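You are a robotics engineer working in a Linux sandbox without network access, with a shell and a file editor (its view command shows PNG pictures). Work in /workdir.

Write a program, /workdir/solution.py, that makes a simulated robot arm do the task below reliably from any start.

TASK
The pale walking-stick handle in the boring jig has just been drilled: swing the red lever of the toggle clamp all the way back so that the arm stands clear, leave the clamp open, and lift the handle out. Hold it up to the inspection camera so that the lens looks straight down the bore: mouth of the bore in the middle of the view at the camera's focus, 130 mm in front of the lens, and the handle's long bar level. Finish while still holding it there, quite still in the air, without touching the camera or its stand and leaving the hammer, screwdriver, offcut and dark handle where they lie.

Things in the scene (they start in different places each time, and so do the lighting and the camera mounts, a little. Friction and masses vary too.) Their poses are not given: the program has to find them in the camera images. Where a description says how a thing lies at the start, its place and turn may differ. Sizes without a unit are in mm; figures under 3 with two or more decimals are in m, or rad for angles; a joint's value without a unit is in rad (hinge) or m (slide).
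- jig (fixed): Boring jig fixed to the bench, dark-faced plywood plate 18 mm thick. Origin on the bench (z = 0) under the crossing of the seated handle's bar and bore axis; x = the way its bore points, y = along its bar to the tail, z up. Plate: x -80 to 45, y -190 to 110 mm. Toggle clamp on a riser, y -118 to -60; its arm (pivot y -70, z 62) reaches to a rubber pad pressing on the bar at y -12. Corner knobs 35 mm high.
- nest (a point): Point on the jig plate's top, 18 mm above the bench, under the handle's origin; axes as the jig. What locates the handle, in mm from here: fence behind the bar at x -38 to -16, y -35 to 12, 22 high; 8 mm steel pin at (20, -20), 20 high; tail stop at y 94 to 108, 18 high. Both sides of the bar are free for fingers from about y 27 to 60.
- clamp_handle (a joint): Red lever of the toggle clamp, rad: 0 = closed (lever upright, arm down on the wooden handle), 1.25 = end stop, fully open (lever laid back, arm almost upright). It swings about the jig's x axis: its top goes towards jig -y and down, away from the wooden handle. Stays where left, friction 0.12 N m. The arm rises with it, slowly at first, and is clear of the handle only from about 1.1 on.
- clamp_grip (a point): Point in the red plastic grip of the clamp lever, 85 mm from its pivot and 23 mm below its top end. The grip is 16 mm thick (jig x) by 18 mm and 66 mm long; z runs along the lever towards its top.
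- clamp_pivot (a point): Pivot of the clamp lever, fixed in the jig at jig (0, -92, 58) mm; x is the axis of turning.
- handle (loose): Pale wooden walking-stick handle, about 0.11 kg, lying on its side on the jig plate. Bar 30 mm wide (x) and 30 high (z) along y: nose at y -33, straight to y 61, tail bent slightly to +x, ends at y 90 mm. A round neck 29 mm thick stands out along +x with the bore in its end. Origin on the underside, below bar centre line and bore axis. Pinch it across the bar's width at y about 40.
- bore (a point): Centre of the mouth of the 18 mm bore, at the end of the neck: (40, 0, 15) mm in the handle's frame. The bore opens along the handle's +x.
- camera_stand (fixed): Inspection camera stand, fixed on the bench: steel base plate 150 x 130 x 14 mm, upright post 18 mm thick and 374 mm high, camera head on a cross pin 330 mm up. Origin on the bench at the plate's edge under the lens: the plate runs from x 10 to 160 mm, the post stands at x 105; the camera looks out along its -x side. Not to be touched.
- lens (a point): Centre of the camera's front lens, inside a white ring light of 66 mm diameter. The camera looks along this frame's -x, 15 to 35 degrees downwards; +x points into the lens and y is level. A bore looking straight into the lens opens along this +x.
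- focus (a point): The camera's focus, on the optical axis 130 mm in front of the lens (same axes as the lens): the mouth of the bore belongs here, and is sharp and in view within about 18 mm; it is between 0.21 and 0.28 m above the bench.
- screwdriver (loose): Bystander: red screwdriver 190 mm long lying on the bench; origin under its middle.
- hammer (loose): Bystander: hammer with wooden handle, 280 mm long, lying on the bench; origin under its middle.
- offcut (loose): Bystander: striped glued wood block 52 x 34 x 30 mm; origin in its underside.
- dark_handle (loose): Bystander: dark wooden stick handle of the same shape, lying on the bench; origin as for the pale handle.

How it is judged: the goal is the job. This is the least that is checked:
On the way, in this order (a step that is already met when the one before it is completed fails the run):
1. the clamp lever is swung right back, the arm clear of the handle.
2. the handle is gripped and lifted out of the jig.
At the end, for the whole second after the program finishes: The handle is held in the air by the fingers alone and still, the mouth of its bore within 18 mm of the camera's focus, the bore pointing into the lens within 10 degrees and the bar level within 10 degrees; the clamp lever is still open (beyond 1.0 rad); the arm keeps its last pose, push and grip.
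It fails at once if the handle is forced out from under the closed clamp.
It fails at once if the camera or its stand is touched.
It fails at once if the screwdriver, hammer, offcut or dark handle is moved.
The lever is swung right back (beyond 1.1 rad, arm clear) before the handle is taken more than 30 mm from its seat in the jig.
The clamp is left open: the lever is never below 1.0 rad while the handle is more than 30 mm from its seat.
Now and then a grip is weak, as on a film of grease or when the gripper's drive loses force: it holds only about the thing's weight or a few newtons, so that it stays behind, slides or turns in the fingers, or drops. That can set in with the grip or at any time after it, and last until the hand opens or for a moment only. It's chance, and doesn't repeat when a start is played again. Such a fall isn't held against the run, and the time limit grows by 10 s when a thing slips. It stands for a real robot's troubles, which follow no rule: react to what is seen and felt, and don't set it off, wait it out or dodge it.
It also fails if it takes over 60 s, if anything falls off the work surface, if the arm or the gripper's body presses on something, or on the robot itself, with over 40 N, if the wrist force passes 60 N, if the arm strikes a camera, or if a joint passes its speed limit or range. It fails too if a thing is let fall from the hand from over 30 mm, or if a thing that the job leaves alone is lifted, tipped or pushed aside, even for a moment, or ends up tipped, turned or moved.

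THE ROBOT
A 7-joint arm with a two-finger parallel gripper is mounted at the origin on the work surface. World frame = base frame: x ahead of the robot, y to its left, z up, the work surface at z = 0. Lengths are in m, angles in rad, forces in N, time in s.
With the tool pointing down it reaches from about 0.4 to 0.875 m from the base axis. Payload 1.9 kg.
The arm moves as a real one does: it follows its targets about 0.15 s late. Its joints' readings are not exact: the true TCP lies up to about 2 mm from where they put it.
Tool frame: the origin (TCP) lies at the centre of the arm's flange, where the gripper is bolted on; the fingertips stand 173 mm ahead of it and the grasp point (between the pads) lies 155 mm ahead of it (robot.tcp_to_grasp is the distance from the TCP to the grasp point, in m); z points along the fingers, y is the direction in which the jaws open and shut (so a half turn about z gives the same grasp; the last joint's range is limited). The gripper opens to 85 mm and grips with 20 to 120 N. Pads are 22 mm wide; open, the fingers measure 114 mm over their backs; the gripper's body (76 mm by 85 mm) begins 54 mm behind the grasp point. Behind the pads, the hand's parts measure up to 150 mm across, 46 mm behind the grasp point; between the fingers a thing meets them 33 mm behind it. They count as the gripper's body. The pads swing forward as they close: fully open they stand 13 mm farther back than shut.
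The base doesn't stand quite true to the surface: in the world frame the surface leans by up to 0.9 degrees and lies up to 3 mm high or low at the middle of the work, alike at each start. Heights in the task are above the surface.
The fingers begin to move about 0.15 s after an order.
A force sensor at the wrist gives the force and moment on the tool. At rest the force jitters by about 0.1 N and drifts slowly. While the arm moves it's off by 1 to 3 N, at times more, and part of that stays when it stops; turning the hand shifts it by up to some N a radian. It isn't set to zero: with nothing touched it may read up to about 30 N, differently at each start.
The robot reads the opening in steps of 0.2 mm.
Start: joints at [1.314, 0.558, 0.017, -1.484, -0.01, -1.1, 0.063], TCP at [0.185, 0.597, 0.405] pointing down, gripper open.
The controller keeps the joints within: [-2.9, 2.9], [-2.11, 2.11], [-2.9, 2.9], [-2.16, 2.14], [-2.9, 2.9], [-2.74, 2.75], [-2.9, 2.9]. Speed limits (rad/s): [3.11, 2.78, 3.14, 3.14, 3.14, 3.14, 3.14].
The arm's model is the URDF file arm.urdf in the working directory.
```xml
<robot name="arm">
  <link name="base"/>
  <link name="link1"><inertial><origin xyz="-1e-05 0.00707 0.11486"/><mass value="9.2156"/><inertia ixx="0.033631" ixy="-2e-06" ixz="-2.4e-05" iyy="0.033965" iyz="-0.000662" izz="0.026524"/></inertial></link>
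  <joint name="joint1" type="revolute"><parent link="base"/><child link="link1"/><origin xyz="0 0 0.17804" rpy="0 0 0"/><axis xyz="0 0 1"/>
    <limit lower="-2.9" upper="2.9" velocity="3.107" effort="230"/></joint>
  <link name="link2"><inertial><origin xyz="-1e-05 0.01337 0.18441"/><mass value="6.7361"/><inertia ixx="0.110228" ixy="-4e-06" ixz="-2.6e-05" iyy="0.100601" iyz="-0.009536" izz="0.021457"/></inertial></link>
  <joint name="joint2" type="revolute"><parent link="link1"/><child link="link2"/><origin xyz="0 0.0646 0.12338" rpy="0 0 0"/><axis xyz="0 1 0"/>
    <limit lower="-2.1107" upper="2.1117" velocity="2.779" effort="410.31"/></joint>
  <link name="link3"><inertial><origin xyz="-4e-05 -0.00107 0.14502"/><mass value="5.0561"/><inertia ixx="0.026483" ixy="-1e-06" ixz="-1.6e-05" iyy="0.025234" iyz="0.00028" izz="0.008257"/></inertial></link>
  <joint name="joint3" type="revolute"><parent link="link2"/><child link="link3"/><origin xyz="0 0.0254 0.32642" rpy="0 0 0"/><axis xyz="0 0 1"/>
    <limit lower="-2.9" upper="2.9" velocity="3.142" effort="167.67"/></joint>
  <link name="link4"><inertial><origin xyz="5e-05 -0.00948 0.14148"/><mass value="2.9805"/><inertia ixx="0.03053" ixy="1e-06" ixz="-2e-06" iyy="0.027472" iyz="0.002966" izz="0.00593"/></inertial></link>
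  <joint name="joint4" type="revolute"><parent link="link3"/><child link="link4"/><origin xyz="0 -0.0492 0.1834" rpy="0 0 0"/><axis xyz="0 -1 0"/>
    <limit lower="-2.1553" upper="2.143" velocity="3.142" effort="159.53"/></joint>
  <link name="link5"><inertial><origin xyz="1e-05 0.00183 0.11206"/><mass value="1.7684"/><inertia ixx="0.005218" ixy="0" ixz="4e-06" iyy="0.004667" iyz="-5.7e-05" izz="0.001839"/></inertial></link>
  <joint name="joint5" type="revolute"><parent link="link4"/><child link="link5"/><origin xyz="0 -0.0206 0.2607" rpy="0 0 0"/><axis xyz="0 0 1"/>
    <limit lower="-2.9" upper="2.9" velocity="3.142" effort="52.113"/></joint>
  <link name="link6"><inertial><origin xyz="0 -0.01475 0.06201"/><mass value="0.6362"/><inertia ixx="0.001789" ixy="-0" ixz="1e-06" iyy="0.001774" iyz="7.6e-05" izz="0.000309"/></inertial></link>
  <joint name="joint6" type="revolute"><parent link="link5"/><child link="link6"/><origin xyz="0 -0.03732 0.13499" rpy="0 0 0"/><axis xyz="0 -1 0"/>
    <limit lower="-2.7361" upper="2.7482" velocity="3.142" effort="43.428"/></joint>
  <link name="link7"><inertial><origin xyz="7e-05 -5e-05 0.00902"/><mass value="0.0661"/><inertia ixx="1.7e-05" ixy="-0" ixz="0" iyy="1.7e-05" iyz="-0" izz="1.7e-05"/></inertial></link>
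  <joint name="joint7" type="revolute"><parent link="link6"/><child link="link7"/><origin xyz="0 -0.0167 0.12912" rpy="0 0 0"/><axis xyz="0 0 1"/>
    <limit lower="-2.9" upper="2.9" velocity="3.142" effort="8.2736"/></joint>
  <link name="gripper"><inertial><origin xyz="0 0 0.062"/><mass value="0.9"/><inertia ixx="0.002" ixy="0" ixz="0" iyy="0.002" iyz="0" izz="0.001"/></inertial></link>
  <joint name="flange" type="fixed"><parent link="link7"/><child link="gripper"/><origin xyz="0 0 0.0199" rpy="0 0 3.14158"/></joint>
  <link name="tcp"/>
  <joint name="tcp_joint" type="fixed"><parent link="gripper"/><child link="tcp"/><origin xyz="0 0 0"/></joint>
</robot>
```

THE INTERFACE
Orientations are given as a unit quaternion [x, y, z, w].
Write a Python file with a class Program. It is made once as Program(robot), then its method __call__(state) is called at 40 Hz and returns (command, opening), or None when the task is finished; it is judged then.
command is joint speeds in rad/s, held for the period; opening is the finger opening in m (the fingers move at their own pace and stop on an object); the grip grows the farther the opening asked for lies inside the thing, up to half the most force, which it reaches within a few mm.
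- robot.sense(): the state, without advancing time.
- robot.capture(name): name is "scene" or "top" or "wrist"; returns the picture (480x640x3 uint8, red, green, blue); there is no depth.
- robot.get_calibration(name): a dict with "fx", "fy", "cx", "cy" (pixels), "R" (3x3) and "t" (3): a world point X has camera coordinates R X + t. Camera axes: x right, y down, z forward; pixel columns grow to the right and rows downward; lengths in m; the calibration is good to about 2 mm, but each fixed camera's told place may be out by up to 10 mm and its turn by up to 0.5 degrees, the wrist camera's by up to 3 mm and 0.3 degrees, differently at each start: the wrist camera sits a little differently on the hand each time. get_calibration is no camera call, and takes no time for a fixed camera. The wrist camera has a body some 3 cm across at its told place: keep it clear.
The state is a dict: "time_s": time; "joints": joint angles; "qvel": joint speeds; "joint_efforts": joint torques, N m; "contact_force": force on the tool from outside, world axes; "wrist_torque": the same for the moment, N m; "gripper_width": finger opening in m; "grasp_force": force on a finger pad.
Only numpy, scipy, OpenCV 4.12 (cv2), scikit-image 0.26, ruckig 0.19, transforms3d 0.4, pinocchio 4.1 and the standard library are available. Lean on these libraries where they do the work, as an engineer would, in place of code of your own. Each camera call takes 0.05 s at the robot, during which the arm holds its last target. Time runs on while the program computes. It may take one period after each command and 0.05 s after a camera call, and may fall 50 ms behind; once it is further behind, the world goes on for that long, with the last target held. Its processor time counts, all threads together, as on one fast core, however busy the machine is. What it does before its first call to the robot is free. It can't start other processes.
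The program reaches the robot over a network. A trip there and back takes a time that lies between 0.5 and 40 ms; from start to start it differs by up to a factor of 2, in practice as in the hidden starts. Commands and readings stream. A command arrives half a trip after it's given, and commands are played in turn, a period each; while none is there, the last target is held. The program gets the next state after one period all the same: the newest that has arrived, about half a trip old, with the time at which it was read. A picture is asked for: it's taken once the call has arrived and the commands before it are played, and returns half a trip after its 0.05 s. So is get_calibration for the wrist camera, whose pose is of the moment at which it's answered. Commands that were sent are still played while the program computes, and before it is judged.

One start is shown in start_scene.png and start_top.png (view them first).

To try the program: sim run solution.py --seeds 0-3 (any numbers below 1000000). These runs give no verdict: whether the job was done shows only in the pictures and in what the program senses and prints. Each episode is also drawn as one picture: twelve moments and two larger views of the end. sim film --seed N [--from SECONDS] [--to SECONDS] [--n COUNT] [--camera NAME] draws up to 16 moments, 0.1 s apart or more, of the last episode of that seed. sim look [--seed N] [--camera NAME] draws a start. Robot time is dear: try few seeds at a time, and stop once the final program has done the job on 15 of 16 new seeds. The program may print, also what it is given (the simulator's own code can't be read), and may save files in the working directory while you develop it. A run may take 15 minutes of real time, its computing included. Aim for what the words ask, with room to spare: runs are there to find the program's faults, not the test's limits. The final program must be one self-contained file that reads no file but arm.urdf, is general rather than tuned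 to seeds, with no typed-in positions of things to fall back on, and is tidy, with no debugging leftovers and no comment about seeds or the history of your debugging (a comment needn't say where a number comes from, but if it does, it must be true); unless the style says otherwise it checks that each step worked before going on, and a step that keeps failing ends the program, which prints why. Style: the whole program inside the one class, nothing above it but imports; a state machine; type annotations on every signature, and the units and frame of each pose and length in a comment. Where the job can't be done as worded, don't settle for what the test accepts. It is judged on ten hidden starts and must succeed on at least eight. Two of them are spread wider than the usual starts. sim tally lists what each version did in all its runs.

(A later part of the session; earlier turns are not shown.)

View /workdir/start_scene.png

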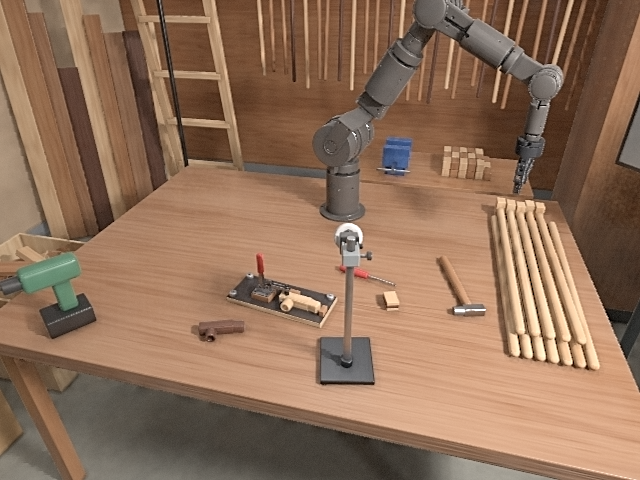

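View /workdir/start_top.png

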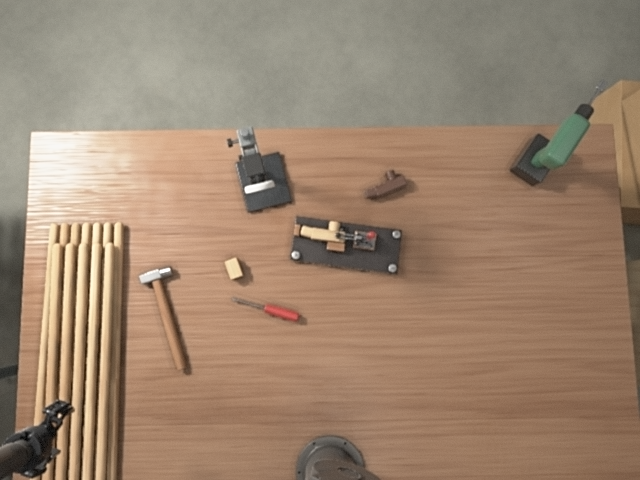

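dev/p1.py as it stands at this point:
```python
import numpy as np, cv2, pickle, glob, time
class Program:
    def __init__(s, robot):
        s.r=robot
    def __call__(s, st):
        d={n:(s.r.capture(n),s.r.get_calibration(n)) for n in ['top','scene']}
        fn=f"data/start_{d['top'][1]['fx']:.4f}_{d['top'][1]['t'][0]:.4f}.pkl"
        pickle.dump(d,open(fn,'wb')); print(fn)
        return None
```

```bash
cd /workdir; cat > solution.py <<'E'
from enum import Enum, auto
from itertools import product
from typing import Any, Callable, Generator, NamedTuple, Optional, Sequence

import cv2
import numpy as np
import pinocchio as pin
import ruckig
from scipy.interpolate import CubicSpline
from scipy.optimize import least_squares
from scipy.spatial.distance import cdist
from scipy.spatial.transform import Rotation


class Program:
    """Opens the toggle clamp, lifts the handle out and shows its bore to the inspection camera.

    A state machine: each state is a generator that yields joint speeds and returns the next state.

    Units are m, rad, N and s, except where a comment says mm or px. A pose is a 4x4 matrix, in
    the world frame unless a comment names another. The jig, stand, lens and tool frames are those
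    of the task. The handle frame is the task's, raised 15 mm so that x is the axis of the bore.
    """

    class State(Enum):
        SURVEY = auto()
        MEASURE_CAMERA = auto()
        MEASURE_JIG = auto()
        OPEN_CLAMP = auto()
        CHECK_CLAMP = auto()
        MEASURE_HANDLE = auto()
        GRASP = auto()
        LIFT = auto()
        PRESENT = auto()
        CHECK_HOLD = auto()
        SET_DOWN = auto()
        SEARCH = auto()
        TIP_OVER = auto()
        DONE = auto()

    class Failure(Exception):
        """The job cannot go on; the message says why."""

    class View(NamedTuple):
        image: np.ndarray  # RGB
        matrix: np.ndarray  # 3x4, world point (m) to pixel
        rows: float  # px; the picture above this row is free of the fingers
        cues: dict[str, np.ndarray]  # per material, a map in which its outline shows

    Steps = Generator[np.ndarray, None, Any]
    Parts = list[tuple[np.ndarray, str]]  # convex solids: corner points (m) and their cue's name
    Guard = Optional[Callable[[], bool]]

    PERIOD = 0.025  # s
    MAX_VISITS = 6  # entries into one state before the program gives up
    JOINT_SPEED = 1.5  # rad/s
    JOINT_MARGIN = 0.05  # rad kept from the ends of each joint's range
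    STAND_MARGIN = 0.02  # m of air wanted between the robot and the camera stand
    TOUCH = 6.0  # N at the wrist that count as a contact

    # Tool axes in the frame of the thing below it: fingers down, jaws along x, camera towards -y.
    DOWN = np.array([[0.0, -1, 0, 0], [-1, 0, 0, 0], [0, 0, -1, 0], [0, 0, 0, 1]])
    FINGERTIP = 0.173  # m along tool z
    PAD_HALF_WIDTH = 0.011  # m along tool x
    OPEN, AJAR, SHUT, GRIP = 0.085, 0.052, 0.004, 0.020  # finger openings, m
    BAR_WIDTH = 0.030  # m
    PINCH = (0.0, 0.042, 0.006)  # grasp point on the handle, m, handle frame
    BAR_MIDDLE = (0.0, 0.028, 0.0)  # m, handle frame
    SEAT = (0.0, 0.0, 0.033)  # origin of the seated handle, m, jig frame
    LEVER_PIVOT = (0.0, -0.092, 0.058)  # m, jig frame
    LEVER_STOP = 1.25  # rad
    LEVER_OPEN = 1.18  # rad; the least measured angle that counts as right back
    HEAD_PIN = (0.063, 0.0, 0.330)  # m, stand frame; x measured in wrist pictures
    PIN_TO_LENS = 0.071  # m, measured in wrist pictures
    LENS_TO_HANDLE = 0.130 + 0.040  # m: lens to focus, and mouth of the bore to handle origin

    # The bench is mapped on a grid over the arm's workspace: world x along columns, y along rows.
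    MAP_ORIGIN = np.array([0.15, -0.70])  # m
    MAP_CELL = 0.004  # m
    MAP_SHAPE = (350, 240)

    def __init__(self, robot: Any) -> None:
        cv2.setNumThreads(1)
        self.robot = robot
        self.model = pin.buildModelFromUrdf("arm.urdf")
        self.data = self.model.createData()
        self.tcp = self.model.getFrameId("tcp")
        self.tool_to_grasp = self.pose((0, 0, robot.tcp_to_grasp))  # tool frame

        # Shapes, each in its thing's frame; sizes that the task leaves out are from wrist pictures.
        self.jig_shape = [(self.box((-80, 45), (-190, 110), (18, 18)), "grey")]
        self.stand_shape = [(self.box((10, 160), (-65, 65), (0, 14)), "grey")]
        self.head_shape = [(self.cylinder((0, 12), 33), "white"),  # lens frame
                           (self.box((34, 77), (-20, 20), (-19, 19)), "dark")]
        self.lever_shape = [(self.box((-8, 8), (-9, 9), (42, 108), 4.5), "red")]  # from its pivot
        tail = self.box((-13, 13), (-8, 29), (-13, 13), 4)
        self.handle_shape = [(self.box((-15, 15), (-33, 61), (-15, 15), 4), "wood"),
                             (self.cylinder((10, 40), 14.5), "wood"),
                             (self.apply(self.pose((0.001, 0.061, 0), (0, 0, -0.14)), tail), "wood")]

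        self.sensed: dict[str, Any] = {}
        self.target = np.zeros(7)  # commanded joint angles, rad
        self.home = np.zeros(7)  # joint angles at the start, rad
        self.opening = self.OPEN
        self.mount = np.eye(4)  # wrist camera, tool frame
        self.jig = self.stand = self.lens = self.handle = np.eye(4)  # world frame
        self.held = np.eye(4)  # handle, tool frame
        self.lever = 0.0  # rad
        self.top_offset = np.zeros(2)  # m, world x and y: wrist camera's places less the top's
        self.first_top: Optional[Program.View] = None
        self.handle_views: list[Program.View] = []
        self.seated = True  # the handle has not been touched yet
        self.firm_force = 0.0  # N on a pad when the grip was made
        self.shifts = 0  # times the handle has moved in the present grip
        self.steps = self.run()

    def __call__(self, state: dict[str, Any]) -> Optional[tuple[np.ndarray, float]]:
        self.sensed = state
        speeds = next(self.steps, None)
        if speeds is None:
            return None
        self.target = self.target + speeds * self.PERIOD
        return speeds, self.opening

    def run(self) -> Steps:
        """Runs the states in turn until the job is done or one of them keeps failing."""
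        self.target = self.home = np.array(self.sensed["joints"])
        visits = dict.fromkeys(self.State, 0)
        state = self.State.SURVEY
        try:
            while state is not self.State.DONE:
                visits[state] += 1
                if visits[state] > self.MAX_VISITS:
                    raise self.Failure(f"no success in {self.MAX_VISITS} tries")
                state = yield from getattr(self, state.name.lower())()
        except self.Failure as reason:
            self.say(f"giving up in {state.name}: {reason}")

    def say(self, text: str) -> None:
        print(f"{self.sensed['time_s']:5.1f} s  {text}")

    # ---------------------------------------------------------------- states

    def survey(self) -> Steps:
        """Finds the jig and the camera stand roughly, by their dark plates and the white ring."""
        yield from self.wait(self.PERIOD)
        top, scene = self.capture("top"), self.capture("scene")
        self.first_top = top
        self.mount = np.linalg.inv(self.extrinsics(self.robot.get_calibration("wrist"))
                                   @ self.forward(self.target))
        top_dark, top_white = self.dark_and_white(top.image)
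        scene_dark, _ = self.dark_and_white(scene.image)
        # Patterns are rows of x from, x to, y from, y to (mm, the thing's frame) and a weight.
        self.jig, jig_match = self.match([
            (self.to_map(top_dark, top, 0.018),
             [(-100, 65, -210, 130, -1), (-80, 45, -190, 110, 1),
              (-15, 15, -10, 90, -3), (-20, 20, -120, -10, 0)])])
        plate = (self.to_map(top_dark, top, 0.014) + self.to_map(scene_dark, scene, 0.014)) / 2
        self.stand, stand_match = self.match([
            (plate, [(-10, 180, -85, 85, -1), (10, 160, -65, 65, 1)]),
            (self.to_map(top_white, top, 0.31), [(-45, 50, -60, 60, -1), (-20, 20, -35, 35, 1)])])
        if jig_match < 0.25 or stand_match < 0.15:
            self.say(f"poor match of jig ({jig_match:.2f}) or stand ({stand_match:.2f})")
            return self.State.SURVEY
        return self.State.MEASURE_CAMERA

    def measure_camera(self) -> Steps:
        """Fits the stand's plate, then the camera head, in wrist views from the side and above."""
        views = [(yield from self.look(self.stand, (-0.03, 0.23, 0.48), (0.04, 0, 0.26), (1, 0, 0.5))),
                 (yield from self.look(self.stand, (-0.12, 0, 0.56), (0.04, 0, 0.27)))]
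        self.stand, plate_score = self.fit_pose(views, self.stand_shape, [self.stand],
                                                (0.01, 0.01, 0.002, 0, 0, 0.05))

        def lens(p: np.ndarray) -> np.ndarray:
            """The lens for a shift of the pin (m, stand frame), a dip and a swivel (rad)."""
            return (self.stand @ self.pose(p[:3] + self.HEAD_PIN, (0, -p[3], p[4]))
                    @ self.pose((-self.PIN_TO_LENS, 0, 0)))

        best, head_score = self.best_of([
            self.fit(views, lambda p: self.place(lens(p), self.head_shape),
                     (0, 0, 0, dip, 0), (0.003, 0.003, 0.003, 0.2, 0.02))
            for dip in np.radians([14, 21, 28, 35])])
        self.say(f"camera dips {np.degrees(best[3]):.1f} deg (fit {plate_score:.2f}, {head_score:.2f})")
        if min(plate_score, head_score) < 0.4:
            return self.State.MEASURE_CAMERA
        self.lens = lens(best)
        return self.State.MEASURE_JIG

    def measure_jig(self) -> Steps:
        """Fits the jig's plate in a wrist view from above."""
        view = yield from self.look(self.jig, (0, -0.07, 0.43), (0, -0.045, 0.02))
        rough = self.jig
        self.jig, score = self.fit_pose([view], self.jig_shape, [rough], (0.01, 0.01, 0.002, 0, 0, 0.05))
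        self.top_offset += self.jig[:2, 3] - rough[:2, 3]
        self.handle = self.jig @ self.pose(self.SEAT)
        self.say(f"jig at {np.round(self.jig[:3, 3], 3)} m (fit {score:.2f})")
        return self.State.OPEN_CLAMP if score > 0.45 else self.State.MEASURE_JIG

    def open_clamp(self) -> Steps:
        """Pushes the lever along its arc with the shut fingertips until the end stop is felt."""
        def pusher(angle: float, gap: float = 0.0) -> np.ndarray:
            """The tool with its fingertips' edge `gap` (m) off the grip, 90 mm from the pivot."""
            edge = self.apply(self.pose(self.LEVER_PIVOT, (angle, 0, 0)), np.array([0, 0.009 + gap, 0.09]))
            return self.jig @ self.pose(edge + (0, self.PAD_HALF_WIDTH, self.FINGERTIP)) @ self.DOWN

        self.opening = self.SHUT
        start = pusher(self.lever, 0.010)
        yield from self.travel(self.raised(start, 0.04))
        yield from self.settle()
        if (yield from self.move(start, 0.08, self.force_guard(self.TOUCH))):
            yield from self.move(self.raised(start, 0.06), 0.1)
            self.say("the fingers met something on the way to the lever")
            return self.State.MEASURE_JIG
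        near_stop = max(self.lever, self.LEVER_STOP - 0.10)
        swing = [pusher(a) for a in np.linspace(self.lever, near_stop, 12)]
        if not (yield from self.trace(swing, 0.07, self.force_guard(2.5 * self.TOUCH))):
            yield from self.settle()
            rest = [pusher(a) for a in np.linspace(near_stop, self.LEVER_STOP + 0.10, 5)[1:]]
            yield from self.trace(rest, 0.012, self.force_guard(0.7 * self.TOUCH))
        yield from self.move(self.raised(self.forward(self.target), 0.07), 0.25)
        return self.State.CHECK_CLAMP

    def check_clamp(self) -> Steps:
        """Measures the lever's angle, and has it pushed again if it is not right back."""
        self.opening = self.AJAR
        view = yield from self.look(self.jig, (0.09, -0.08, 0.41), (0, -0.065, 0.05))
        self.jig, _ = self.fit_pose([view], self.jig_shape, [self.jig], (0.003, 0.003, 0.001, 0, 0, 0.01))
        angle, score = self.best_of([
            self.fit([view], lambda p: self.place(self.jig @ self.pose(self.LEVER_PIVOT, (p[0], 0, 0)),
                                                  self.lever_shape), (start,), (0.2,))
            for start in np.linspace(0, self.LEVER_STOP, 8)])
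        self.say(f"lever at {angle[0]:.2f} rad (fit {score:.2f})")
        if score < 0.4:
            return self.State.CHECK_CLAMP
        self.lever = float(np.clip(angle[0], 0, self.LEVER_STOP))
        self.handle_views = [view]
        return self.State.MEASURE_HANDLE if self.lever > self.LEVER_OPEN else self.State.OPEN_CLAMP

    def measure_handle(self) -> Steps:
        """Fits the handle where it lies, in the earlier view and one from above the grasp."""
        self.opening = self.AJAR
        yield from self.travel(self.raised(self.grasp_pose(), 0.12))
        yield from self.settle()
        views = self.handle_views + [self.capture("wrist")]
        if self.seated:
            self.handle, score = self.fit_pose(views, self.handle_shape, [self.jig @ self.pose(self.SEAT)],
                                               (0.002, 0.002, 0.001, 0, 0, 0.01), 6)
        else:
            self.handle, score = self.fit_loose_handle(views, [self.handle])
        self.say(f"handle at {np.round(self.handle[:3, 3], 3)} m (fit {score:.2f})")
        if score < 0.35:
            return self.State.SEARCH
        on_its_side = abs(self.handle[2, 2]) > abs(self.handle[2, 0])
        return self.State.GRASP if on_its_side else self.State.TIP_OVER

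    def grasp(self) -> Steps:
        """Pinches the bar across its width, and checks the opening and the force."""
        grasp = self.grasp_pose()
        yield from self.travel(grasp @ self.pose((0, 0, -0.035)), 0.25)
        yield from self.settle()
        blocked = yield from self.move(grasp, 0.04, self.force_guard(self.TOUCH))
        yield from self.settle()
        self.seated = False
        if blocked and self.forward(self.target)[2, 3] - grasp[2, 3] > 0.008:
            self.say("the fingers met something on the way to the bar")
            return (yield from self.let_go())
        for self.opening in np.r_[np.full(10, self.BAR_WIDTH + 0.002), np.linspace(self.BAR_WIDTH + 0.002, self.GRIP, 12)]:
            yield np.zeros(7)
        yield from self.wait(0.3)
        self.firm_force = self.sensed["grasp_force"]
        self.shifts = 0
        if not self.has_bar() or self.firm_force < 20:
            self.say(f"poor grip: {1000 * self.sensed['gripper_width']:.1f} mm, {self.firm_force:.0f} N")
            return (yield from self.let_go())
        self.held = self.centred(np.linalg.inv(self.forward(self.target)) @ self.handle)
        self.held, _ = self.measure_held()
        return self.State.LIFT

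    def lift(self) -> Steps:
        """Lifts a little, puts the handle back if it has not followed, else lifts it clear."""
        start = self.forward(self.target)
        snagged = yield from self.move(self.raised(start, 0.028), 0.08, self.force_guard(45.0))
        yield from self.settle()
        held, seen = self.measure_held()
        if snagged or not seen or not self.grip_is_firm() or self.has_shifted(held):
            self.say("the handle did not follow the fingers; putting it back")
            yield from self.move(self.raised(start, 0.001), 0.025, self.force_guard(self.TOUCH))
            return (yield from self.let_go())
        clear = start.copy()
        clear[2, 3] = self.jig[2, 3] + 0.19 + self.robot.tcp_to_grasp  # the handle above the clamp
        if (yield from self.move(clear, 0.25, self.grip_is_failing)):
            return self.State.CHECK_HOLD
        return self.State.PRESENT

    def present(self) -> Steps:
        """Carries the handle to the focus."""
        yield from self.travel(self.showing_pose(), 0.3, self.grip_is_failing)
        return self.State.CHECK_HOLD

    def check_hold(self) -> Steps:
        """Ends the job if the handle is seen to be in place and still; else decides the remedy."""
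        yield from self.settle()
        for _ in range(2):
            yield from self.wait(0.25)
            held, seen = self.measure_held()
            if self.sensed["gripper_width"] < self.GRIP + 0.002:
                self.say("the handle has dropped")
                return self.State.SEARCH
            moved = not seen or self.has_shifted(held)
            if moved or not self.grip_is_firm():
                self.say("the handle has moved in the fingers" if moved else "the grip is weak")
                self.held = held
                self.shifts += 1
                usable = seen and self.grip_is_firm() and self.shifts < 2 and self.can_show()
                return self.State.PRESENT if usable else self.State.SET_DOWN
        tool = self.forward(np.array(self.sensed["joints"]))
        distance, angle = self.difference(tool @ self.held, self.showing_pose() @ self.held)
        if distance > 0.004 or angle > np.radians(2):
            return self.State.PRESENT if self.can_show() else self.State.SET_DOWN
        self.say("done: the bore is at the focus and the handle is still")
        return self.State.DONE

    def set_down(self) -> Steps:
        """Lays the handle on a free part of the bench, to be gripped afresh."""
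        tool = self.forward(self.target)
        spot = self.free_spot((tool @ self.tool_to_grasp)[:2, 3])
        heading = np.arctan2(tool[0, 0], -tool[1, 0])
        lean = np.clip(np.arctan2(self.held[2, 1], -self.held[0, 1]), -0.5, 0.5)  # levels the bar
        goal = (self.pose((*spot, self.jig[2, 3]), (0, 0, heading)) @ self.pose(turn=(lean, 0, 0))
                @ self.DOWN @ np.linalg.inv(self.tool_to_grasp))

        def resting() -> np.ndarray:
            """The goal at the height at which the handle or a fingertip meets the bench."""
            points = [corners for corners, _ in self.place(self.held, self.handle_shape)]
            points.append([(x, 0, self.FINGERTIP) for x in (-self.PAD_HALF_WIDTH, self.PAD_HALF_WIDTH)])
            return self.raised(goal, self.jig[2, 3] - self.apply(goal, np.vstack(points))[:, 2].min())

        def dropped() -> bool:
            return self.sensed["gripper_width"] < self.GRIP + 0.002

        above = self.raised(goal, 0.19)
        if (yield from self.travel(above, 0.25, dropped)) or (
                yield from self.move(self.raised(goal, 0.11), 0.2, dropped)):
            return self.State.SEARCH
        yield from self.settle()
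        self.held, seen = self.measure_held()
        if seen:
            yield from self.move(self.raised(resting(), 0.012), 0.1, self.force_guard(self.TOUCH))
            yield from self.settle()
        yield from self.move(self.raised(goal, 0.019), 0.015, self.force_guard(0.7 * self.TOUCH))
        self.handle = self.forward(self.target) @ self.held
        return (yield from self.let_go())

    def search(self) -> Steps:
        """Finds a lost handle as what has turned paler in the top view, with the arm out of sight."""
        self.opening = self.OPEN
        tool = self.forward(self.target)
        if tool[2, 3] < 0.36:
            yield from self.move(self.raised(tool, 0.36 - tool[2, 3]), 0.3)
        yield from self.travel(self.forward(self.home), 0.6)
        yield from self.settle()
        top = self.capture("top")
        before = self.first_top.image[..., 1].astype(np.float32)
        for corners, _ in self.place(self.jig @ self.pose(self.SEAT), self.handle_shape):
            pixels = self.project(top.matrix, corners - (*self.top_offset, 0))
            cv2.fillConvexPoly(before, cv2.convexHull(pixels.round().astype(np.int32)), 70)  # bare plate
        red, green, blue = cv2.split(top.image.astype(np.float32) + 1)
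        gain = green / (before + 1)
        paler = np.clip((gain / np.median(gain) - 1.05) / 0.15, 0, 1) * (green > 0.7 * red) * (red > 1.15 * blue)
        bar, quality = self.match([(self.to_map(paler.astype(np.float32), top, 0.025),
                                    [(-45, 45, -80, 80, -1), (-14, 14, -60, 60, 1)])])
        if quality < 0.15:
            self.say("the handle is not in sight")
            return self.State.SEARCH
        bar[:2, 3] += self.top_offset
        bar[2, 3] = self.support_height(bar[:3, 3]) + self.BAR_WIDTH / 2
        self.seated = False
        return (yield from self.look_again(bar))

    def tip_over(self) -> Steps:
        """Pushes a handle whose bore points up or down onto its side, towards the freer bench."""
        self.opening = self.SHUT
        heading = np.arctan2(-self.handle[0, 1], self.handle[1, 1])
        top = max(corners[:, 2].max() for corners, _ in self.place(self.handle, self.handle_shape))
        neck = self.pose((*self.handle[:2, 3], top - 0.010 + self.FINGERTIP), (0, 0, heading))
        room = self.free_room()
        side = max((1, -1), key=lambda sign: room[self.cell((neck @ self.pose((sign * 0.05, 0.02, 0)))[:2, 3])])
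        start, end = (neck @ self.pose((side * x, 0, 0)) @ self.DOWN for x in (-0.04, 0.018))
        yield from self.travel(self.raised(start, 0.04))
        yield from self.settle()
        if not (yield from self.move(start, 0.05, self.force_guard(self.TOUCH))):
            yield from self.move(end, 0.05, self.force_guard(self.TOUCH))
        self.handle = self.pose(neck[:3, 0] * side * 0.03) @ self.handle
        return (yield from self.let_go())

    # ---------------------------------------------------------------- steps that states share

    def let_go(self) -> Steps:
        """Opens the fingers, backs away and looks where the handle lies; returns the next state."""
        self.opening = self.AJAR
        yield from self.wait(0.5)
        yield from self.move(self.raised(self.forward(self.target), 0.12), 0.25)
        bar = self.pose(self.apply(self.handle, np.array(self.BAR_MIDDLE)),
                        (0, 0, np.arctan2(-self.handle[0, 1], self.handle[1, 1])))
        bar[2, 3] = self.support_height(bar[:3, 3]) + self.BAR_WIDTH / 2
        return (yield from self.look_again(bar))

    def look_again(self, bar: np.ndarray) -> Steps:
        """Works out how the handle lies from a guess of its bar (origin mid-bar, y along it)."""
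        away = np.arctan2(bar[1, 3], bar[0, 3])
        view = yield from self.look(self.pose(bar[:3, 3], (0, 0, away)), (-0.05, -0.06, 0.33), (0, 0, 0))
        guesses = [bar @ self.pose((x, y, 0), (0, roll, end)) @ self.pose(-np.array(self.BAR_MIDDLE))
                   for end, roll, x, y in product((0, np.pi), (0, np.pi, -np.pi / 2),
                                                  (-0.01, 0.01), (-0.008, 0.008))]
        self.handle, score = self.fit_loose_handle([view], guesses)
        self.handle_views = [view]
        return self.State.MEASURE_HANDLE if score > 0.35 else self.State.SEARCH

    def look(self, frame: np.ndarray, eye: Sequence[float], aim: Sequence[float],
             up: Sequence[float] = (0, -1, 0)) -> Steps:
        """Returns a wrist view from `eye` with `aim` (both m, in `frame`) clear of the fingers."""
        ahead = np.subtract(aim, eye) / np.linalg.norm(np.subtract(aim, eye))
        right = np.cross(ahead, up) / np.linalg.norm(np.cross(ahead, up))
        camera = self.pose(eye)
        camera[:3, :3] = np.column_stack([right, np.cross(ahead, right), ahead])
        yield from self.travel(frame @ camera @ self.pose(turn=(-0.23, 0, 0)) @ np.linalg.inv(self.mount))
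        yield from self.settle()
        return self.capture("wrist")

    # ---------------------------------------------------------------- the handle and the hand

    def grasp_pose(self) -> np.ndarray:
        """The tool square to the bar with its camera over the nose, leaning 0.4 rad at the most."""
        along = self.handle[:3, 1]
        level = self.pose(turn=(0, 0, np.arctan2(-along[0], along[1])))
        faces = np.hstack([self.handle[:3, [0, 2]], -self.handle[:3, [0, 2]]])
        upper = faces[:, np.argmax(faces[2])]
        lean = pin.log3(np.column_stack([np.cross(along, upper), along, upper]) @ level[:3, :3].T)
        pinch = self.pose(self.handle[:3, 3] + self.PINCH[1] * along + self.PINCH[2] * upper)
        pinch[:3, :3] = pin.exp3(lean * 0.4 / max(0.4, np.linalg.norm(lean))) @ level[:3, :3]
        return pinch @ self.DOWN @ np.linalg.inv(self.tool_to_grasp)

    def showing_pose(self) -> np.ndarray:
        """The tool pose that puts the bore at the focus with the bar level and the hand above it."""
        poses = [self.lens @ self.pose((-self.LENS_TO_HANDLE, 0, 0), (roll, 0, 0)) @ np.linalg.inv(self.held)
                 for roll in (0, np.pi)]
        return max(poses, key=lambda tool: tool[2, 3])

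    def can_show(self) -> bool:
        """Whether the handle can be shown as it now sits in the fingers."""
        tool = self.showing_pose()
        joints = self.inverse(tool, self.posture(tool))
        distance, angle = self.difference(self.forward(joints), tool)
        return (abs(self.held[2, 1]) < np.sin(0.5) and distance < 0.002 and angle < 0.02
                and self.clearance([joints]) > self.STAND_MARGIN)

    def centred(self, held: np.ndarray) -> np.ndarray:
        """The handle (tool frame) as the flat pads force it to sit: square and midway between them."""
        across = np.array([0.0, np.sign(held[1, 0]), 0.0])
        along = held[:3, 1] * (1, 0, 1) / np.linalg.norm(held[[0, 2], 1])
        result = self.pose(held[:3, 3] * (1, 0, 1))
        result[:3, :3] = np.column_stack([across, along, np.cross(across, along)])
        return result

    def measure_held(self) -> tuple[np.ndarray, bool]:
        """The handle in the tool frame, and whether it was seen; it may have slid or turned."""
        view = self.capture("wrist")
        tool = self.camera_pose @ np.linalg.inv(self.mount)
        view = view._replace(matrix=view.matrix @ tool)
        spread = (0.001, 0.006, 0.004, 0.12, 0.005, 0.01)
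        same, same_score = self.fit_pose([view], self.handle_shape, [self.held], spread, 6)
        pivot = self.tool_to_grasp
        guesses = [pivot @ self.pose((0, 0, slide), (0, -turn, 0)) @ np.linalg.inv(pivot) @ self.held
                   for turn, slide in product(np.arange(-0.4, 1.5, 0.2), (0, 0.01))]
        other, other_score = self.fit_pose([view], self.handle_shape, guesses, spread)
        held, score = (other, other_score) if other_score > same_score + 0.05 else (same, same_score)
        return (self.centred(held), True) if score > 0.3 else (self.held, False)

    def has_shifted(self, held: np.ndarray) -> bool:
        distance, angle = self.difference(held, self.held)
        return distance > 0.004 or angle > np.radians(4)

    def has_bar(self) -> bool:
        return abs(self.sensed["gripper_width"] - self.BAR_WIDTH) < 0.003

    def grip_is_firm(self) -> bool:
        return self.has_bar() and self.sensed["grasp_force"] > 0.5 * self.firm_force

    def grip_is_failing(self) -> bool:
        return not self.grip_is_firm()

    def fit_loose_handle(self, views: list[View], guesses: list[np.ndarray]) -> tuple[np.ndarray, float]:
        """Fits the handle lying flat, or propped up on something if that fits clearly better."""
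        flat = []
        for guess in guesses:
            heading = np.arctan2(-guess[0, 1], guess[1, 1])
            base = self.pose(guess[:3, 3], (0, 0, heading))
            base[2, 3] = self.support_height(self.apply(guess, np.array(self.BAR_MIDDLE))) + self.BAR_WIDTH / 2
            roll = np.pi / 2 * np.round(np.arctan2(-guess[2, 0], guess[2, 2]) / (np.pi / 2))
            shape = self.place(self.pose(turn=(0, roll, 0)), self.handle_shape)
            pose, score = self.fit_pose(views, shape, [base], (0.01, 0.01, 0.002, 0, 0, 0.15))
            flat.append((pose @ self.pose(turn=(0, roll, 0)), score))
        pose, score = self.best_of(flat)
        starts = [self.raised(pose, rise) @ self.pose(self.BAR_MIDDLE, turn) @ self.pose(-np.array(self.BAR_MIDDLE))
                  for rise, turn in [(0, (0, 0, 0)), (0.01, (0.2, 0, 0)), (0.01, (-0.2, 0, 0)),
                                     (0.01, (0, 0.4, 0)), (0.01, (0, -0.4, 0))]]
        propped, propped_score = self.fit_pose(views, self.handle_shape, starts, (0.01, 0.01, 0.01, 0.2, 0.3, 0.15))
        return (propped, propped_score) if propped_score > score + 0.1 else (pose, score)

    def support_height(self, point: np.ndarray) -> float:
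        """World z (m) of the plate or the bench under a world point."""
        for frame, shape in ((self.jig, self.jig_shape), (self.stand, self.stand_shape)):
            corners, local = shape[0][0], self.apply(np.linalg.inv(frame), point)
            if np.all(corners.min(0)[:2] < local[:2]) and np.all(local[:2] < corners.max(0)[:2]):
                return frame[2, 3] + corners[:, 2].max()
        return self.jig[2, 3]

    # ---------------------------------------------------------------- maps of the bench

    def map_points(self) -> np.ndarray:
        """World x and y (m) of each map cell."""
        rows, columns = np.indices(self.MAP_SHAPE)
        return self.MAP_ORIGIN + self.MAP_CELL * np.dstack([columns, rows])

    def cell(self, point: np.ndarray) -> tuple[int, ...]:
        """Row and column of the map cell nearest to a world x and y (m)."""
        index = ((point - self.MAP_ORIGIN) / self.MAP_CELL).round()[::-1]
        return tuple(np.clip(index, 0, np.subtract(self.MAP_SHAPE, 1)).astype(int))

    def to_map(self, picture: np.ndarray, view: View, height: float) -> np.ndarray:
        """A picture taken from `view`, laid on the level plane at `height` (m)."""
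        points = np.dstack([self.map_points(), np.full(self.MAP_SHAPE, height)])
        return cv2.remap(picture, self.project(view.matrix, points).astype(np.float32), None, cv2.INTER_LINEAR)

    def match(self, layers: list[tuple[np.ndarray, list[tuple[int, ...]]]]) -> tuple[np.ndarray, float]:
        """The pose on the bench at which each map best shows its pattern, and how well (up to 1)."""
        offsets = 1000 * self.MAP_CELL * np.arange(-56, 57)  # mm
        east, north = np.meshgrid(offsets, offsets)
        found = []
        for heading in np.radians(np.arange(-180, 180, 4)):
            x = np.cos(heading) * east + np.sin(heading) * north
            y = np.cos(heading) * north - np.sin(heading) * east
            total = np.zeros(self.MAP_SHAPE, np.float32)
            for grid, pattern in layers:
                kernel = np.zeros(x.shape, np.float32)
                for x0, x1, y0, y1, weight in pattern:
                    kernel[(x0 < x) & (x < x1) & (y0 < y) & (y < y1)] = weight
                kernel /= np.where(kernel > 0, kernel[kernel > 0].sum(), -kernel[kernel < 0].sum())
                total += cv2.filter2D(grid, -1, kernel, borderType=cv2.BORDER_CONSTANT)
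            _, quality, _, cell = cv2.minMaxLoc(total / len(layers))
            found.append((self.pose((*self.MAP_ORIGIN + self.MAP_CELL * np.array(cell), 0), (0, 0, heading)),
                          quality))
        return self.best_of(found)

    def free_room(self) -> np.ndarray:
        """For each map cell, the distance (m) to anything but bare bench in the first top view."""
        bench = self.to_map(cv2.GaussianBlur(self.first_top.image, (0, 0), 1), self.first_top, 0.0)
        odd = cv2.absdiff(bench, cv2.medianBlur(bench, 31)).max(2) > 24
        bare = ~odd & (bench[..., 0] > 1.25 * bench[..., 2])
        return self.MAP_CELL * cv2.distanceTransform(bare.astype(np.uint8), cv2.DIST_L2, 5)

    def free_spot(self, near: np.ndarray) -> np.ndarray:
        """World x and y (m) of bare bench in easy reach, away from the stand and close to `near`."""
        points, room = self.map_points(), self.free_room()
        radius = np.linalg.norm(points, axis=2)
        allowed = ((radius > 0.45) & (radius < 0.72) & (room > 0.06)
                   & (np.linalg.norm(points - self.lens[:2, 3], axis=2) > 0.2))
        if not allowed.any():
            raise self.Failure("there is no free place on the bench for the handle")
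        cost = np.linalg.norm(points - near, axis=2) - 20 * np.minimum(room, 0.11)
        return points[allowed][np.argmin(cost[allowed])] + self.top_offset

    @staticmethod
    def dark_and_white(image: np.ndarray) -> tuple[np.ndarray, np.ndarray]:
        """How surely (0 to 1) each pixel is a dark grey, and a white."""
        smooth = cv2.GaussianBlur(image.astype(np.float32), (0, 0), 0.8) + 1
        warmth = (smooth[..., 0] - smooth[..., 2]) / (smooth[..., 0] + smooth[..., 2])
        grey = np.clip((0.17 - warmth) / 0.08, 0, 1)
        brightness = smooth.mean(2) / np.median(smooth.mean(2))
        return grey * np.clip((1.1 - brightness) / 0.3, 0, 1), grey * np.clip((brightness - 1.25) / 0.25, 0, 1)

    # ---------------------------------------------------------------- fitting shapes to pictures

    def capture(self, name: str) -> View:
        image = self.robot.capture(name)
        calibration = self.robot.get_calibration(name)
        extrinsics = self.extrinsics(calibration)
        self.camera_pose = np.linalg.inv(extrinsics)
        intrinsics = np.array([[calibration["fx"], 0, calibration["cx"], 0],
                               [0, calibration["fy"], calibration["cy"], 0], [0, 0, 1, 0]])
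        rows = image.shape[0]
        if name == "wrist":
            fingertip = np.array([self.PAD_HALF_WIDTH, 0, self.FINGERTIP])  # m, tool frame
            rows = self.project(intrinsics @ np.linalg.inv(self.mount), fingertip)[1]
        return self.View(image, intrinsics @ extrinsics, rows, self.cues(image))

    @staticmethod
    def cues(image: np.ndarray) -> dict[str, np.ndarray]:
        """Maps that fall across a material's outline; for wood, one that changes either way."""
        red, green, blue = cv2.split(cv2.GaussianBlur(image.astype(np.float32), (0, 0), 0.7) / 100)
        return {"grey": 0.25 * blue - 0.5 * red + 1.5 * (blue - red) / (blue + red + 0.3),
                "white": blue - 0.3 * red, "dark": -red, "red": red - green,
                "wood": cv2.merge([2 * np.log(green + 0.3), 5 * np.log((green + 0.3) / (red + 0.3))])}

    def outline(self, view: View, parts: Parts) -> tuple[np.ndarray, ...]:
        """Points 5 px apart on the parts' joint outline.

        Returns, per point: the part, the two corners (counted through all parts) between which
        it lies, the share of the way from the first to the second, the pixel and the outward normal.
        """
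        hulls, first = [], 0
        for corners, _ in parts:
            pixels = self.project(view.matrix, corners).astype(np.float32)
            order = cv2.convexHull(pixels, returnPoints=False).ravel()
            sides = np.roll(pixels[order], -1, 0) - pixels[order]
            lengths = np.linalg.norm(sides, axis=1) + 1e-6
            hulls.append((first + order, pixels[order], sides, lengths, sides[:, ::-1] * (1, -1) / lengths[:, None]))
            first += len(corners)
        columns = []
        for part, (order, starts, sides, lengths, normals) in enumerate(hulls):
            ends = np.cumsum(lengths)
            along = np.arange(2.5, min(ends[-1], 3000), 5)
            side = np.searchsorted(ends, along)
            share = (1 - (ends[side] - along) / lengths[side])[:, None]
            pixels = starts[side] + share * sides[side]
            shown = np.all((pixels > 4) & (pixels < (view.image.shape[1] - 4, view.rows - 4)), axis=1)
            for other, (_, corners, _, _, outward) in enumerate(hulls):
                if other != part:
                    shown &= (pixels @ outward.T - (corners * outward).sum(1)).max(1) > 2
            columns.append([column[shown] for column in (np.full(len(side), part), order[side],
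                                                         np.roll(order, -1)[side], share, pixels, normals[side])])
        return tuple(np.concatenate(column) for column in zip(*columns))

    @staticmethod
    def find_edges(cue: np.ndarray, pixels: np.ndarray, normals: np.ndarray,
                   reach: int) -> tuple[np.ndarray, np.ndarray]:
        """Offset (px) along each normal to the likeliest edge, and its strength (0 to 1)."""
        offsets = np.arange(-reach - 1, reach + 1.1, 0.5)
        lines = pixels[:, None] + offsets[:, None] * normals[:, None]
        tangents = normals[:, None, ::-1] * (1, -1)
        profile = sum(cv2.remap(cue, (lines + shift * tangents).astype(np.float32), None, cv2.INTER_LINEAR,
                                borderMode=cv2.BORDER_REPLICATE) for shift in (-1.5, 0, 1.5)) / 3
        fall = profile[:, :-4] - profile[:, 4:]
        if fall.ndim == 3:
            fall = np.linalg.norm(fall, axis=2)
        offsets = offsets[2:-2]
        best = np.argmax(fall * np.exp(-0.5 * (offsets / reach) ** 2), axis=1)
        return offsets[best], np.clip(fall[np.arange(len(best)), best] / 0.2, 0, 1)

    def fit(self, views: list[View], shape: Callable[[np.ndarray], Parts], start: Sequence[float],
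            spread: Sequence[float], reach: int = 14) -> tuple[np.ndarray, float]:
        """Adjusts a shape's parameters until its outline lies on the edges in the views.

        `spread` is how far each parameter is expected to be from `start` (0 holds it fixed), and
        `reach` how far (px) edges are first looked for. Also returns the share of the outline that
        is backed by an edge.
        """
        scales = np.diag(spread)[np.flatnonzero(spread)]
        change = np.zeros(len(scales))
        score = 0.0
        for span in [r for r in (14, 10, 6, 4, 3, 3) if r <= reach]:
            parameters = start + change @ scales
            parts = shape(parameters)
            corners = np.array([np.vstack([points for points, _ in moved]) for moved in
                                [parts] + [shape(parameters + 1e-3 * scale) for scale in scales]])
            slopes, gaps, strengths = [], [], []
            for view in views:
                part, first, second, share, pixels, normals = self.outline(view, parts)
                moved = self.project(view.matrix, corners[:, first] * (1 - share) + corners[:, second] * share)
                slope = ((moved[1:] - moved[0]) * normals).sum(2).T / 1e-3
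                for index in np.unique(part):
                    own = part == index
                    gap, strength = self.find_edges(view.cues[parts[index][1]], pixels[own], normals[own], span)
                    slopes.append(slope[own])
                    gaps.append(gap)
                    strengths.append(strength)
            if sum(map(len, gaps)) < 12:
                return parameters, 0.0
            slope, gap, strength = np.vstack(slopes), np.concatenate(gaps), np.concatenate(strengths)
            step = np.zeros(len(scales))
            for _ in range(8):  # Gauss-Newton with Cauchy weights
                weight = strength ** 2 / (1 + ((slope @ step - gap) / (span / 2 if span > 3 else 1)) ** 2)
                step = np.linalg.solve((slope.T * weight) @ slope + 4 * np.eye(len(step)),
                                       (slope.T * weight) @ gap - 4 * change)
            change += step
            score = float(np.mean(strength * (np.abs(slope @ step - gap) < 1.5)))
        return start + change @ scales, score

    def fit_pose(self, views: list[View], shape: Parts, guesses: list[np.ndarray],
                 spread: Sequence[float], reach: int = 14) -> tuple[np.ndarray, float]:
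        """The best fit of a rigid shape from any of the guesses; `spread` is in its own frame."""
        results = []
        for guess in guesses:
            change, score = self.fit(views, lambda p: self.place(guess @ self.pose(p[:3], p[3:]), shape),
                                     np.zeros(6), spread, reach)
            results.append((guess @ self.pose(change[:3], change[3:]), score))
        return self.best_of(results)

    # ---------------------------------------------------------------- motion

    def travel(self, goal: np.ndarray, speed: float = 0.45, guard: Guard = None) -> Steps:
        """Moves to a tool pose in a good posture, round the stand; returns whether `guard` stopped it."""
        end = self.inverse(goal, self.posture(goal))
        wanted = min(self.STAND_MARGIN, self.clearance([self.target]), self.clearance([end])) - 0.002
        if self.clearance([end]) < 0:
            raise self.Failure("the move would end too close to the camera stand")
        for retreat, rise in ((0, 0), (0.06, 0.03), (0.12, 0.06), (0.06, 0.18), (0.2, 0.12)):
            path = self.plan(end, self.stand[:3, :3] @ (-retreat, 0, rise))
            if self.clearance(path) >= wanted:
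                return (yield from self.follow(path, speed, guard))
        raise self.Failure("there is no clear way past the camera stand")

    def move(self, goal: np.ndarray, speed: float, guard: Guard = None) -> Steps:
        """Moves straight to a nearby tool pose; returns whether `guard` stopped it."""
        return (yield from self.follow(self.plan(self.inverse(goal, self.target), np.zeros(3)), speed, guard))

    def trace(self, poses: list[np.ndarray], speed: float, guard: Guard) -> Steps:
        """Moves through closely spaced tool poses; returns whether `guard` stopped it."""
        path = [self.target]
        for tool in poses:
            path.append(self.inverse(tool, path[-1]))
        return (yield from self.follow(path, speed, guard))

    def plan(self, end: np.ndarray, bow: np.ndarray) -> list[np.ndarray]:
        """Joint angles that take the grasp point along a line, bowed by `bow` (m, world), to `end`."""
        first, last = ((self.forward(joints) @ self.tool_to_grasp)[:3, 3] for joints in (self.target, end))
        count = int(3 + np.linalg.norm(last - first) / 0.05 + np.abs(end - self.target).max() / 0.3)
        path = [self.target]
        for share in np.arange(1, count) / count:
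            blend = self.target + share * (end - self.target)
            hand = self.forward(blend)
            hand[:3, 3] = first + share * (last - first) + np.sin(np.pi * share) * bow
            path.append(self.inverse(hand @ np.linalg.inv(self.tool_to_grasp), blend))
        return path + [end]

    def follow(self, path: list[np.ndarray], speed: float, guard: Guard) -> Steps:
        """Runs a joint path at up to `speed` (m/s); returns whether `guard` stopped it."""
        points = np.array([(self.forward(joints) @ self.tool_to_grasp)[:3, 3] for joints in path])
        times = np.maximum(np.linalg.norm(np.diff(points, axis=0), axis=1) / speed,
                           np.abs(np.diff(path, axis=0)).max(1) / self.JOINT_SPEED)
        spline = CubicSpline(np.r_[0, np.cumsum(times + 1e-4)], path)
        timer, now, then = ruckig.Ruckig(1, self.PERIOD), ruckig.InputParameter(1), ruckig.OutputParameter(1)
        now.target_position = [spline.x[-1]]
        quick = 3.0 if speed > 0.1 else 8.0  # 1/s; slow moves reach their speed sooner
        now.max_velocity, now.max_acceleration, now.max_jerk = [1.0], [quick], [2 * quick ** 2]
        stopped = False
        result = ruckig.Result.Working
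        while result == ruckig.Result.Working:
            if not stopped and guard is not None and guard():
                stopped = True
                if speed <= 0.1:  # taking back the lag keeps the arm from pressing on
                    back = spline(max(0.0, now.current_position[0] - 0.2 * now.current_velocity[0]))
                    yield from [(back - self.target) / (2 * self.PERIOD)] * 2
                    break
                now.control_interface = ruckig.ControlInterface.Velocity
            result = timer.update(now, then)
            then.pass_to_input(now)
            joints = spline(min(then.new_position[0], spline.x[-1]))
            yield np.clip((joints - self.target) / self.PERIOD, -2.2, 2.2)
        return stopped

    def force_guard(self, limit: float) -> Callable[[], bool]:
        """A guard that trips once the wrist force differs by `limit` (N) from what it is now."""
        rest = np.array(self.sensed["contact_force"])
        return lambda: bool(np.linalg.norm(self.sensed["contact_force"] - rest) > limit)

    def wait(self, duration: float) -> Steps:
        for _ in range(round(duration / self.PERIOD)):
            yield np.zeros(7)

    def settle(self) -> Steps:
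        """Waits, a second at the most, until the arm has come to rest."""
        yield from self.wait(0.2)
        for _ in range(32):
            if np.abs(self.sensed["qvel"]).max() < 0.01:
                break
            yield np.zeros(7)

    # ---------------------------------------------------------------- kinematics

    def forward(self, joints: np.ndarray) -> np.ndarray:
        pin.framesForwardKinematics(self.model, self.data, joints)
        return self.data.oMf[self.tcp].homogeneous.copy()

    @staticmethod
    def posture(tool: np.ndarray) -> np.ndarray:
        """Elbow-up joint angles (rad) from which to solve for a tool pose."""
        bearing = np.arctan2(tool[1, 3], tool[0, 3])
        heading = np.arctan2(tool[1, 0] + tool[0, 1], tool[0, 0] - tool[1, 1])
        return np.array([bearing, 0.4, 0, -1.7, 0, -0.9, (bearing - heading + np.pi) % (2 * np.pi) - np.pi])

    def inverse(self, tool: np.ndarray, near: np.ndarray) -> np.ndarray:
        """Joint angles (rad) within their ranges that reach a tool pose and are close to `near`."""
        low = self.model.lowerPositionLimit + self.JOINT_MARGIN
        high = self.model.upperPositionLimit - self.JOINT_MARGIN
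        pull = 0.003 * np.array([0.3, 0.3, 1, 1, 0.5, 0.3, 0.2])  # m per rad
        arm = 0.3  # m; weighs a turn against a shift

        def errors(joints: np.ndarray) -> np.ndarray:
            now = self.forward(joints)
            return np.r_[now[:3, 3] - tool[:3, 3], arm * pin.log3(now[:3, :3] @ tool[:3, :3].T),
                         pull * (joints - near)]

        def slopes(joints: np.ndarray) -> np.ndarray:
            jacobian = pin.computeFrameJacobian(self.model, self.data, joints, self.tcp, pin.LOCAL_WORLD_ALIGNED)
            return np.vstack([jacobian[:3], arm * jacobian[3:], np.diag(pull)])

        return least_squares(errors, np.clip(near, low, high), slopes, (low, high),
                             xtol=1e-5, ftol=1e-5, gtol=1e-12, max_nfev=60).x

    def clearance(self, path: list[np.ndarray]) -> float:
        """The least gap (m) between the stand and the forearm or hand along a joint path."""
        # Balls that cover each: x, y, z and radius in m, in the stand frame and the tool frame.
        stand = np.array([(0.105, 0, z, 0.015) for z in np.arange(0.02, 0.38, 0.025)]
                         + [(0.005, 0, 0.30, 0.05), (0.05, 0, 0.325, 0.04), (0.1, 0.01, 0.335, 0.045)])
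        spread = self.opening / 2 + 0.005
        hand = np.array([(0, 0, 0.02, 0.045), (0, 0, 0.07, 0.055), (*self.mount[:3, 3], 0.025)]
                        + [(0, side * y, z, radius) for side in (-1, 1)
                           for y, z, radius in ((0.045, 0.11, 0.035), (spread, 0.155, 0.02))])
        obstacles = self.apply(self.stand, stand[:, :3])
        gaps = []
        for joints in path:
            tool = self.forward(joints)
            chain = [self.data.oMi[joint].translation.copy() for joint in (4, 5, 6, 7)]
            links = np.vstack([np.linspace(a, b, 4) for a, b in zip(chain, chain[1:])])
            radii = np.r_[hand[:, 3], np.full(len(links), 0.055)]
            centres = np.vstack([self.apply(tool, hand[:, :3]), links])
            gaps.append((cdist(centres, obstacles) - radii[:, None] - stand[:, 3]).min())
        return min(gaps)

    # ---------------------------------------------------------------- geometry

    @staticmethod
    def pose(shift: Sequence[float] = (0, 0, 0), turn: Sequence[float] = (0, 0, 0)) -> np.ndarray:
        """A pose from a position (m) and roll, pitch and yaw (rad)."""
        result = np.eye(4)
        result[:3, :3] = pin.rpy.rpyToMatrix(*map(float, turn))
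        result[:3, 3] = shift
        return result

    def raised(self, pose: np.ndarray, height: float) -> np.ndarray:
        """A pose moved `height` (m) up world z."""
        return self.pose((0, 0, height)) @ pose

    @staticmethod
    def difference(first: np.ndarray, second: np.ndarray) -> tuple[float, float]:
        """Distance (m) and angle (rad) between two poses."""
        return (float(np.linalg.norm(first[:3, 3] - second[:3, 3])),
                float(Rotation.from_matrix(first[:3, :3].T @ second[:3, :3]).magnitude()))

    @staticmethod
    def apply(pose: np.ndarray, points: np.ndarray) -> np.ndarray:
        return points @ pose[:3, :3].T + pose[:3, 3]

    def place(self, pose: np.ndarray, shape: Parts) -> Parts:
        return [(self.apply(pose, corners), cue) for corners, cue in shape]

    def project(self, matrix: np.ndarray, points: np.ndarray) -> np.ndarray:
        """Pixels of points (m) under a 3x4 camera matrix."""
        scaled = self.apply(matrix, points)
        return scaled[..., :2] / scaled[..., 2:]

    @staticmethod
    def extrinsics(calibration: dict[str, Any]) -> np.ndarray:
        """The world frame as a pose in a camera's frame."""
        return np.vstack([np.column_stack([calibration["R"], calibration["t"]]), (0, 0, 0, 1)])

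    @staticmethod
    def box(x: Sequence[float], y: Sequence[float], z: Sequence[float], bevel: float = 0.0) -> np.ndarray:
        """Corners (m) of a box with bevelled edges, from its extents and bevel in mm."""
        corners = np.array(list(product(x, y, z)), float)
        inward = np.sign(corners.mean(0) - corners)
        return np.unique(np.vstack([corners + bevel * inward * (1 - axis) for axis in np.eye(3)]), axis=0) / 1000

    @staticmethod
    def cylinder(x: Sequence[float], radius: float) -> np.ndarray:
        """Rim points (m) of a cylinder about the x axis, from its extent and radius in mm."""
        angles = np.linspace(0, 2 * np.pi, 24, endpoint=False)
        return np.array([(end, radius * np.cos(a), radius * np.sin(a)) for end in x for a in angles]) / 1000

    @staticmethod
    def best_of(results: list[tuple[np.ndarray, float]]) -> tuple[np.ndarray, float]:
        return max(results, key=lambda result: result[1])
E
cat > dev/rec.py <<'E'
# development wrapper: records pictures, fits and sensor log
import os, pickle, time
exec(open('solution.py').read().replace('class Program:','class Sol:').replace('Program.View','Any'))
class Rec(Sol):
    def __init__(s,robot):
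        super().__init__(robot); s.dir=None; s.n=0; s.buf=[]
    def __call__(s,st):
        r=super().__call__(st)
        s.buf.append(dict(st,qc=s.target.copy(),op=s.opening))
        if s.dir:
            with open(s.dir+'/log.pkl','ab') as f:
                for b in s.buf: pickle.dump(b,f)
            s.buf=[]
        return r
    def capture(s,name):
        v=super().capture(name)
        if s.dir is None:
            s.dir=f"runs/{int(time.time())%100000}_{abs(v.matrix[0,3]):.2f}"; os.makedirs(s.dir,exist_ok=True); print(s.dir)
        import sys
        pickle.dump(dict(name=name,by=sys._getframe(1).f_code.co_name,im=v.image,matrix=v.matrix,rows=v.rows,cal=s.robot.get_calibration(name) if name!='wrist' else None,t=s.sensed['time_s'],q=s.sensed['joints'],
            **{k:getattr(s,k) for k in 'mount jig stand lens handle held camera_pose top_offset'.split()}),open(f'{s.dir}/{s.n:02d}.pkl','wb')); s.n+=1
        return v
    def measure_held(s):
        h,seen=super().measure_held(); d,a=s.difference(h,s.held)
        s.say(f'   held {np.round(1e3*h[:3,3],1)} tilt {np.degrees(np.arcsin(h[2,1])):.1f} seen {seen} d {d*1e3:.1f} {np.degrees(a):.1f} w {s.sensed["gripper_width"]:.4f} f {s.sensed["grasp_force"]:.1f}')
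        return h,seen
E
cat > dev/t1.py <<'E'
exec(open('dev/rec.py').read())
class Program(Rec):
    def check_hold(s):
        nxt=yield from super().check_hold()
        if nxt is s.State.DONE and not hasattr(s,'once'):
            s.once=1; s.capture('scene'); s.capture('top'); return s.State.SET_DOWN
        return nxt
E
sim run dev/t1.py --seeds 0
```

```text
seed 0: ran (54.14 s, 3.05 s of it while the program computed)
  peaks (forces smoothed over 0.04 s; joint_speed as a share of its limit): {'wrist_N': 37.76, 'joint_speed': 0.47}
  printed:
    runs/19498_416.35
      5.3 s  camera dips 30.0 deg (fit 0.68, 0.76)
      7.5 s  jig at [ 0.564 -0.216  0.001] m (fit 0.79)
     14.7 s  lever at 1.24 rad (fit 1.00)
     16.1 s  handle at [ 0.564 -0.215  0.035] m (fit 0.95)
     19.4 s     held [ 42.    0.  161.1] tilt 0.7 seen True d 0.4 0.7 w 0.0290 f 58.6
     20.7 s     held [ 41.8   0.  161.8] tilt 2.2 seen True d 0.7 1.5 w 0.0290 f 59.9
     24.3 s     held [ 41.7   0.  162. ] tilt 1.0 seen True d 1.0 0.3 w 0.0290 f 59.9
     24.8 s     held [ 41.6   0.  162.1] tilt 1.2 seen True d 1.1 0.5 w 0.0290 f 59.9
     24.8 s  done: the bore is at the focus and the handle is still
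     27.6 s     held [ 41.8   0.  161.9] tilt 0.3 seen True d 0.9 0.4 w 0.0290 f 59.9
     34.3 s  handle at [0.545 0.015 0.016] m (fit 0.95)
     37.7 s     held [ 41.6   0.  162.1] tilt 1.7 seen True d 1.4 1.7 w 0.0294 f 57.1
     38.9 s     held [ 41.5   0.  163.4] tilt -7.2 seen True d 1.3 8.9 w 0.0292 f 58.7
     38.9 s  the handle did not follow the fingers; putting it back
     44.4 s  handle at [0.546 0.016 0.015] m (fit 0.95)
     47.9 s     held [ 41.2   0.  158.6] tilt 3.7 seen True d 2.2 3.7 w 0.0290 f 66.5
     49.1 s     held [ 41.4   0.  158.6] tilt 3.3 seen True d 0.2 0.4 w 0.0290 f 66.4
     52.2 s     held [ 41.1   0.  159. ] tilt 4.9 seen True d 0.4 1.3 w 0.0290 f 66.4
     52.7 s     held [ 41.1   0.  159.1] tilt 5.2 seen True d 0.5 1.5 w 0.0290 f 66.4
     52.7 s  done: the bore is at the focus and the handle is still
seed 0 drawn, picture: /workdir/pics/film_15_0.png
1 run
```

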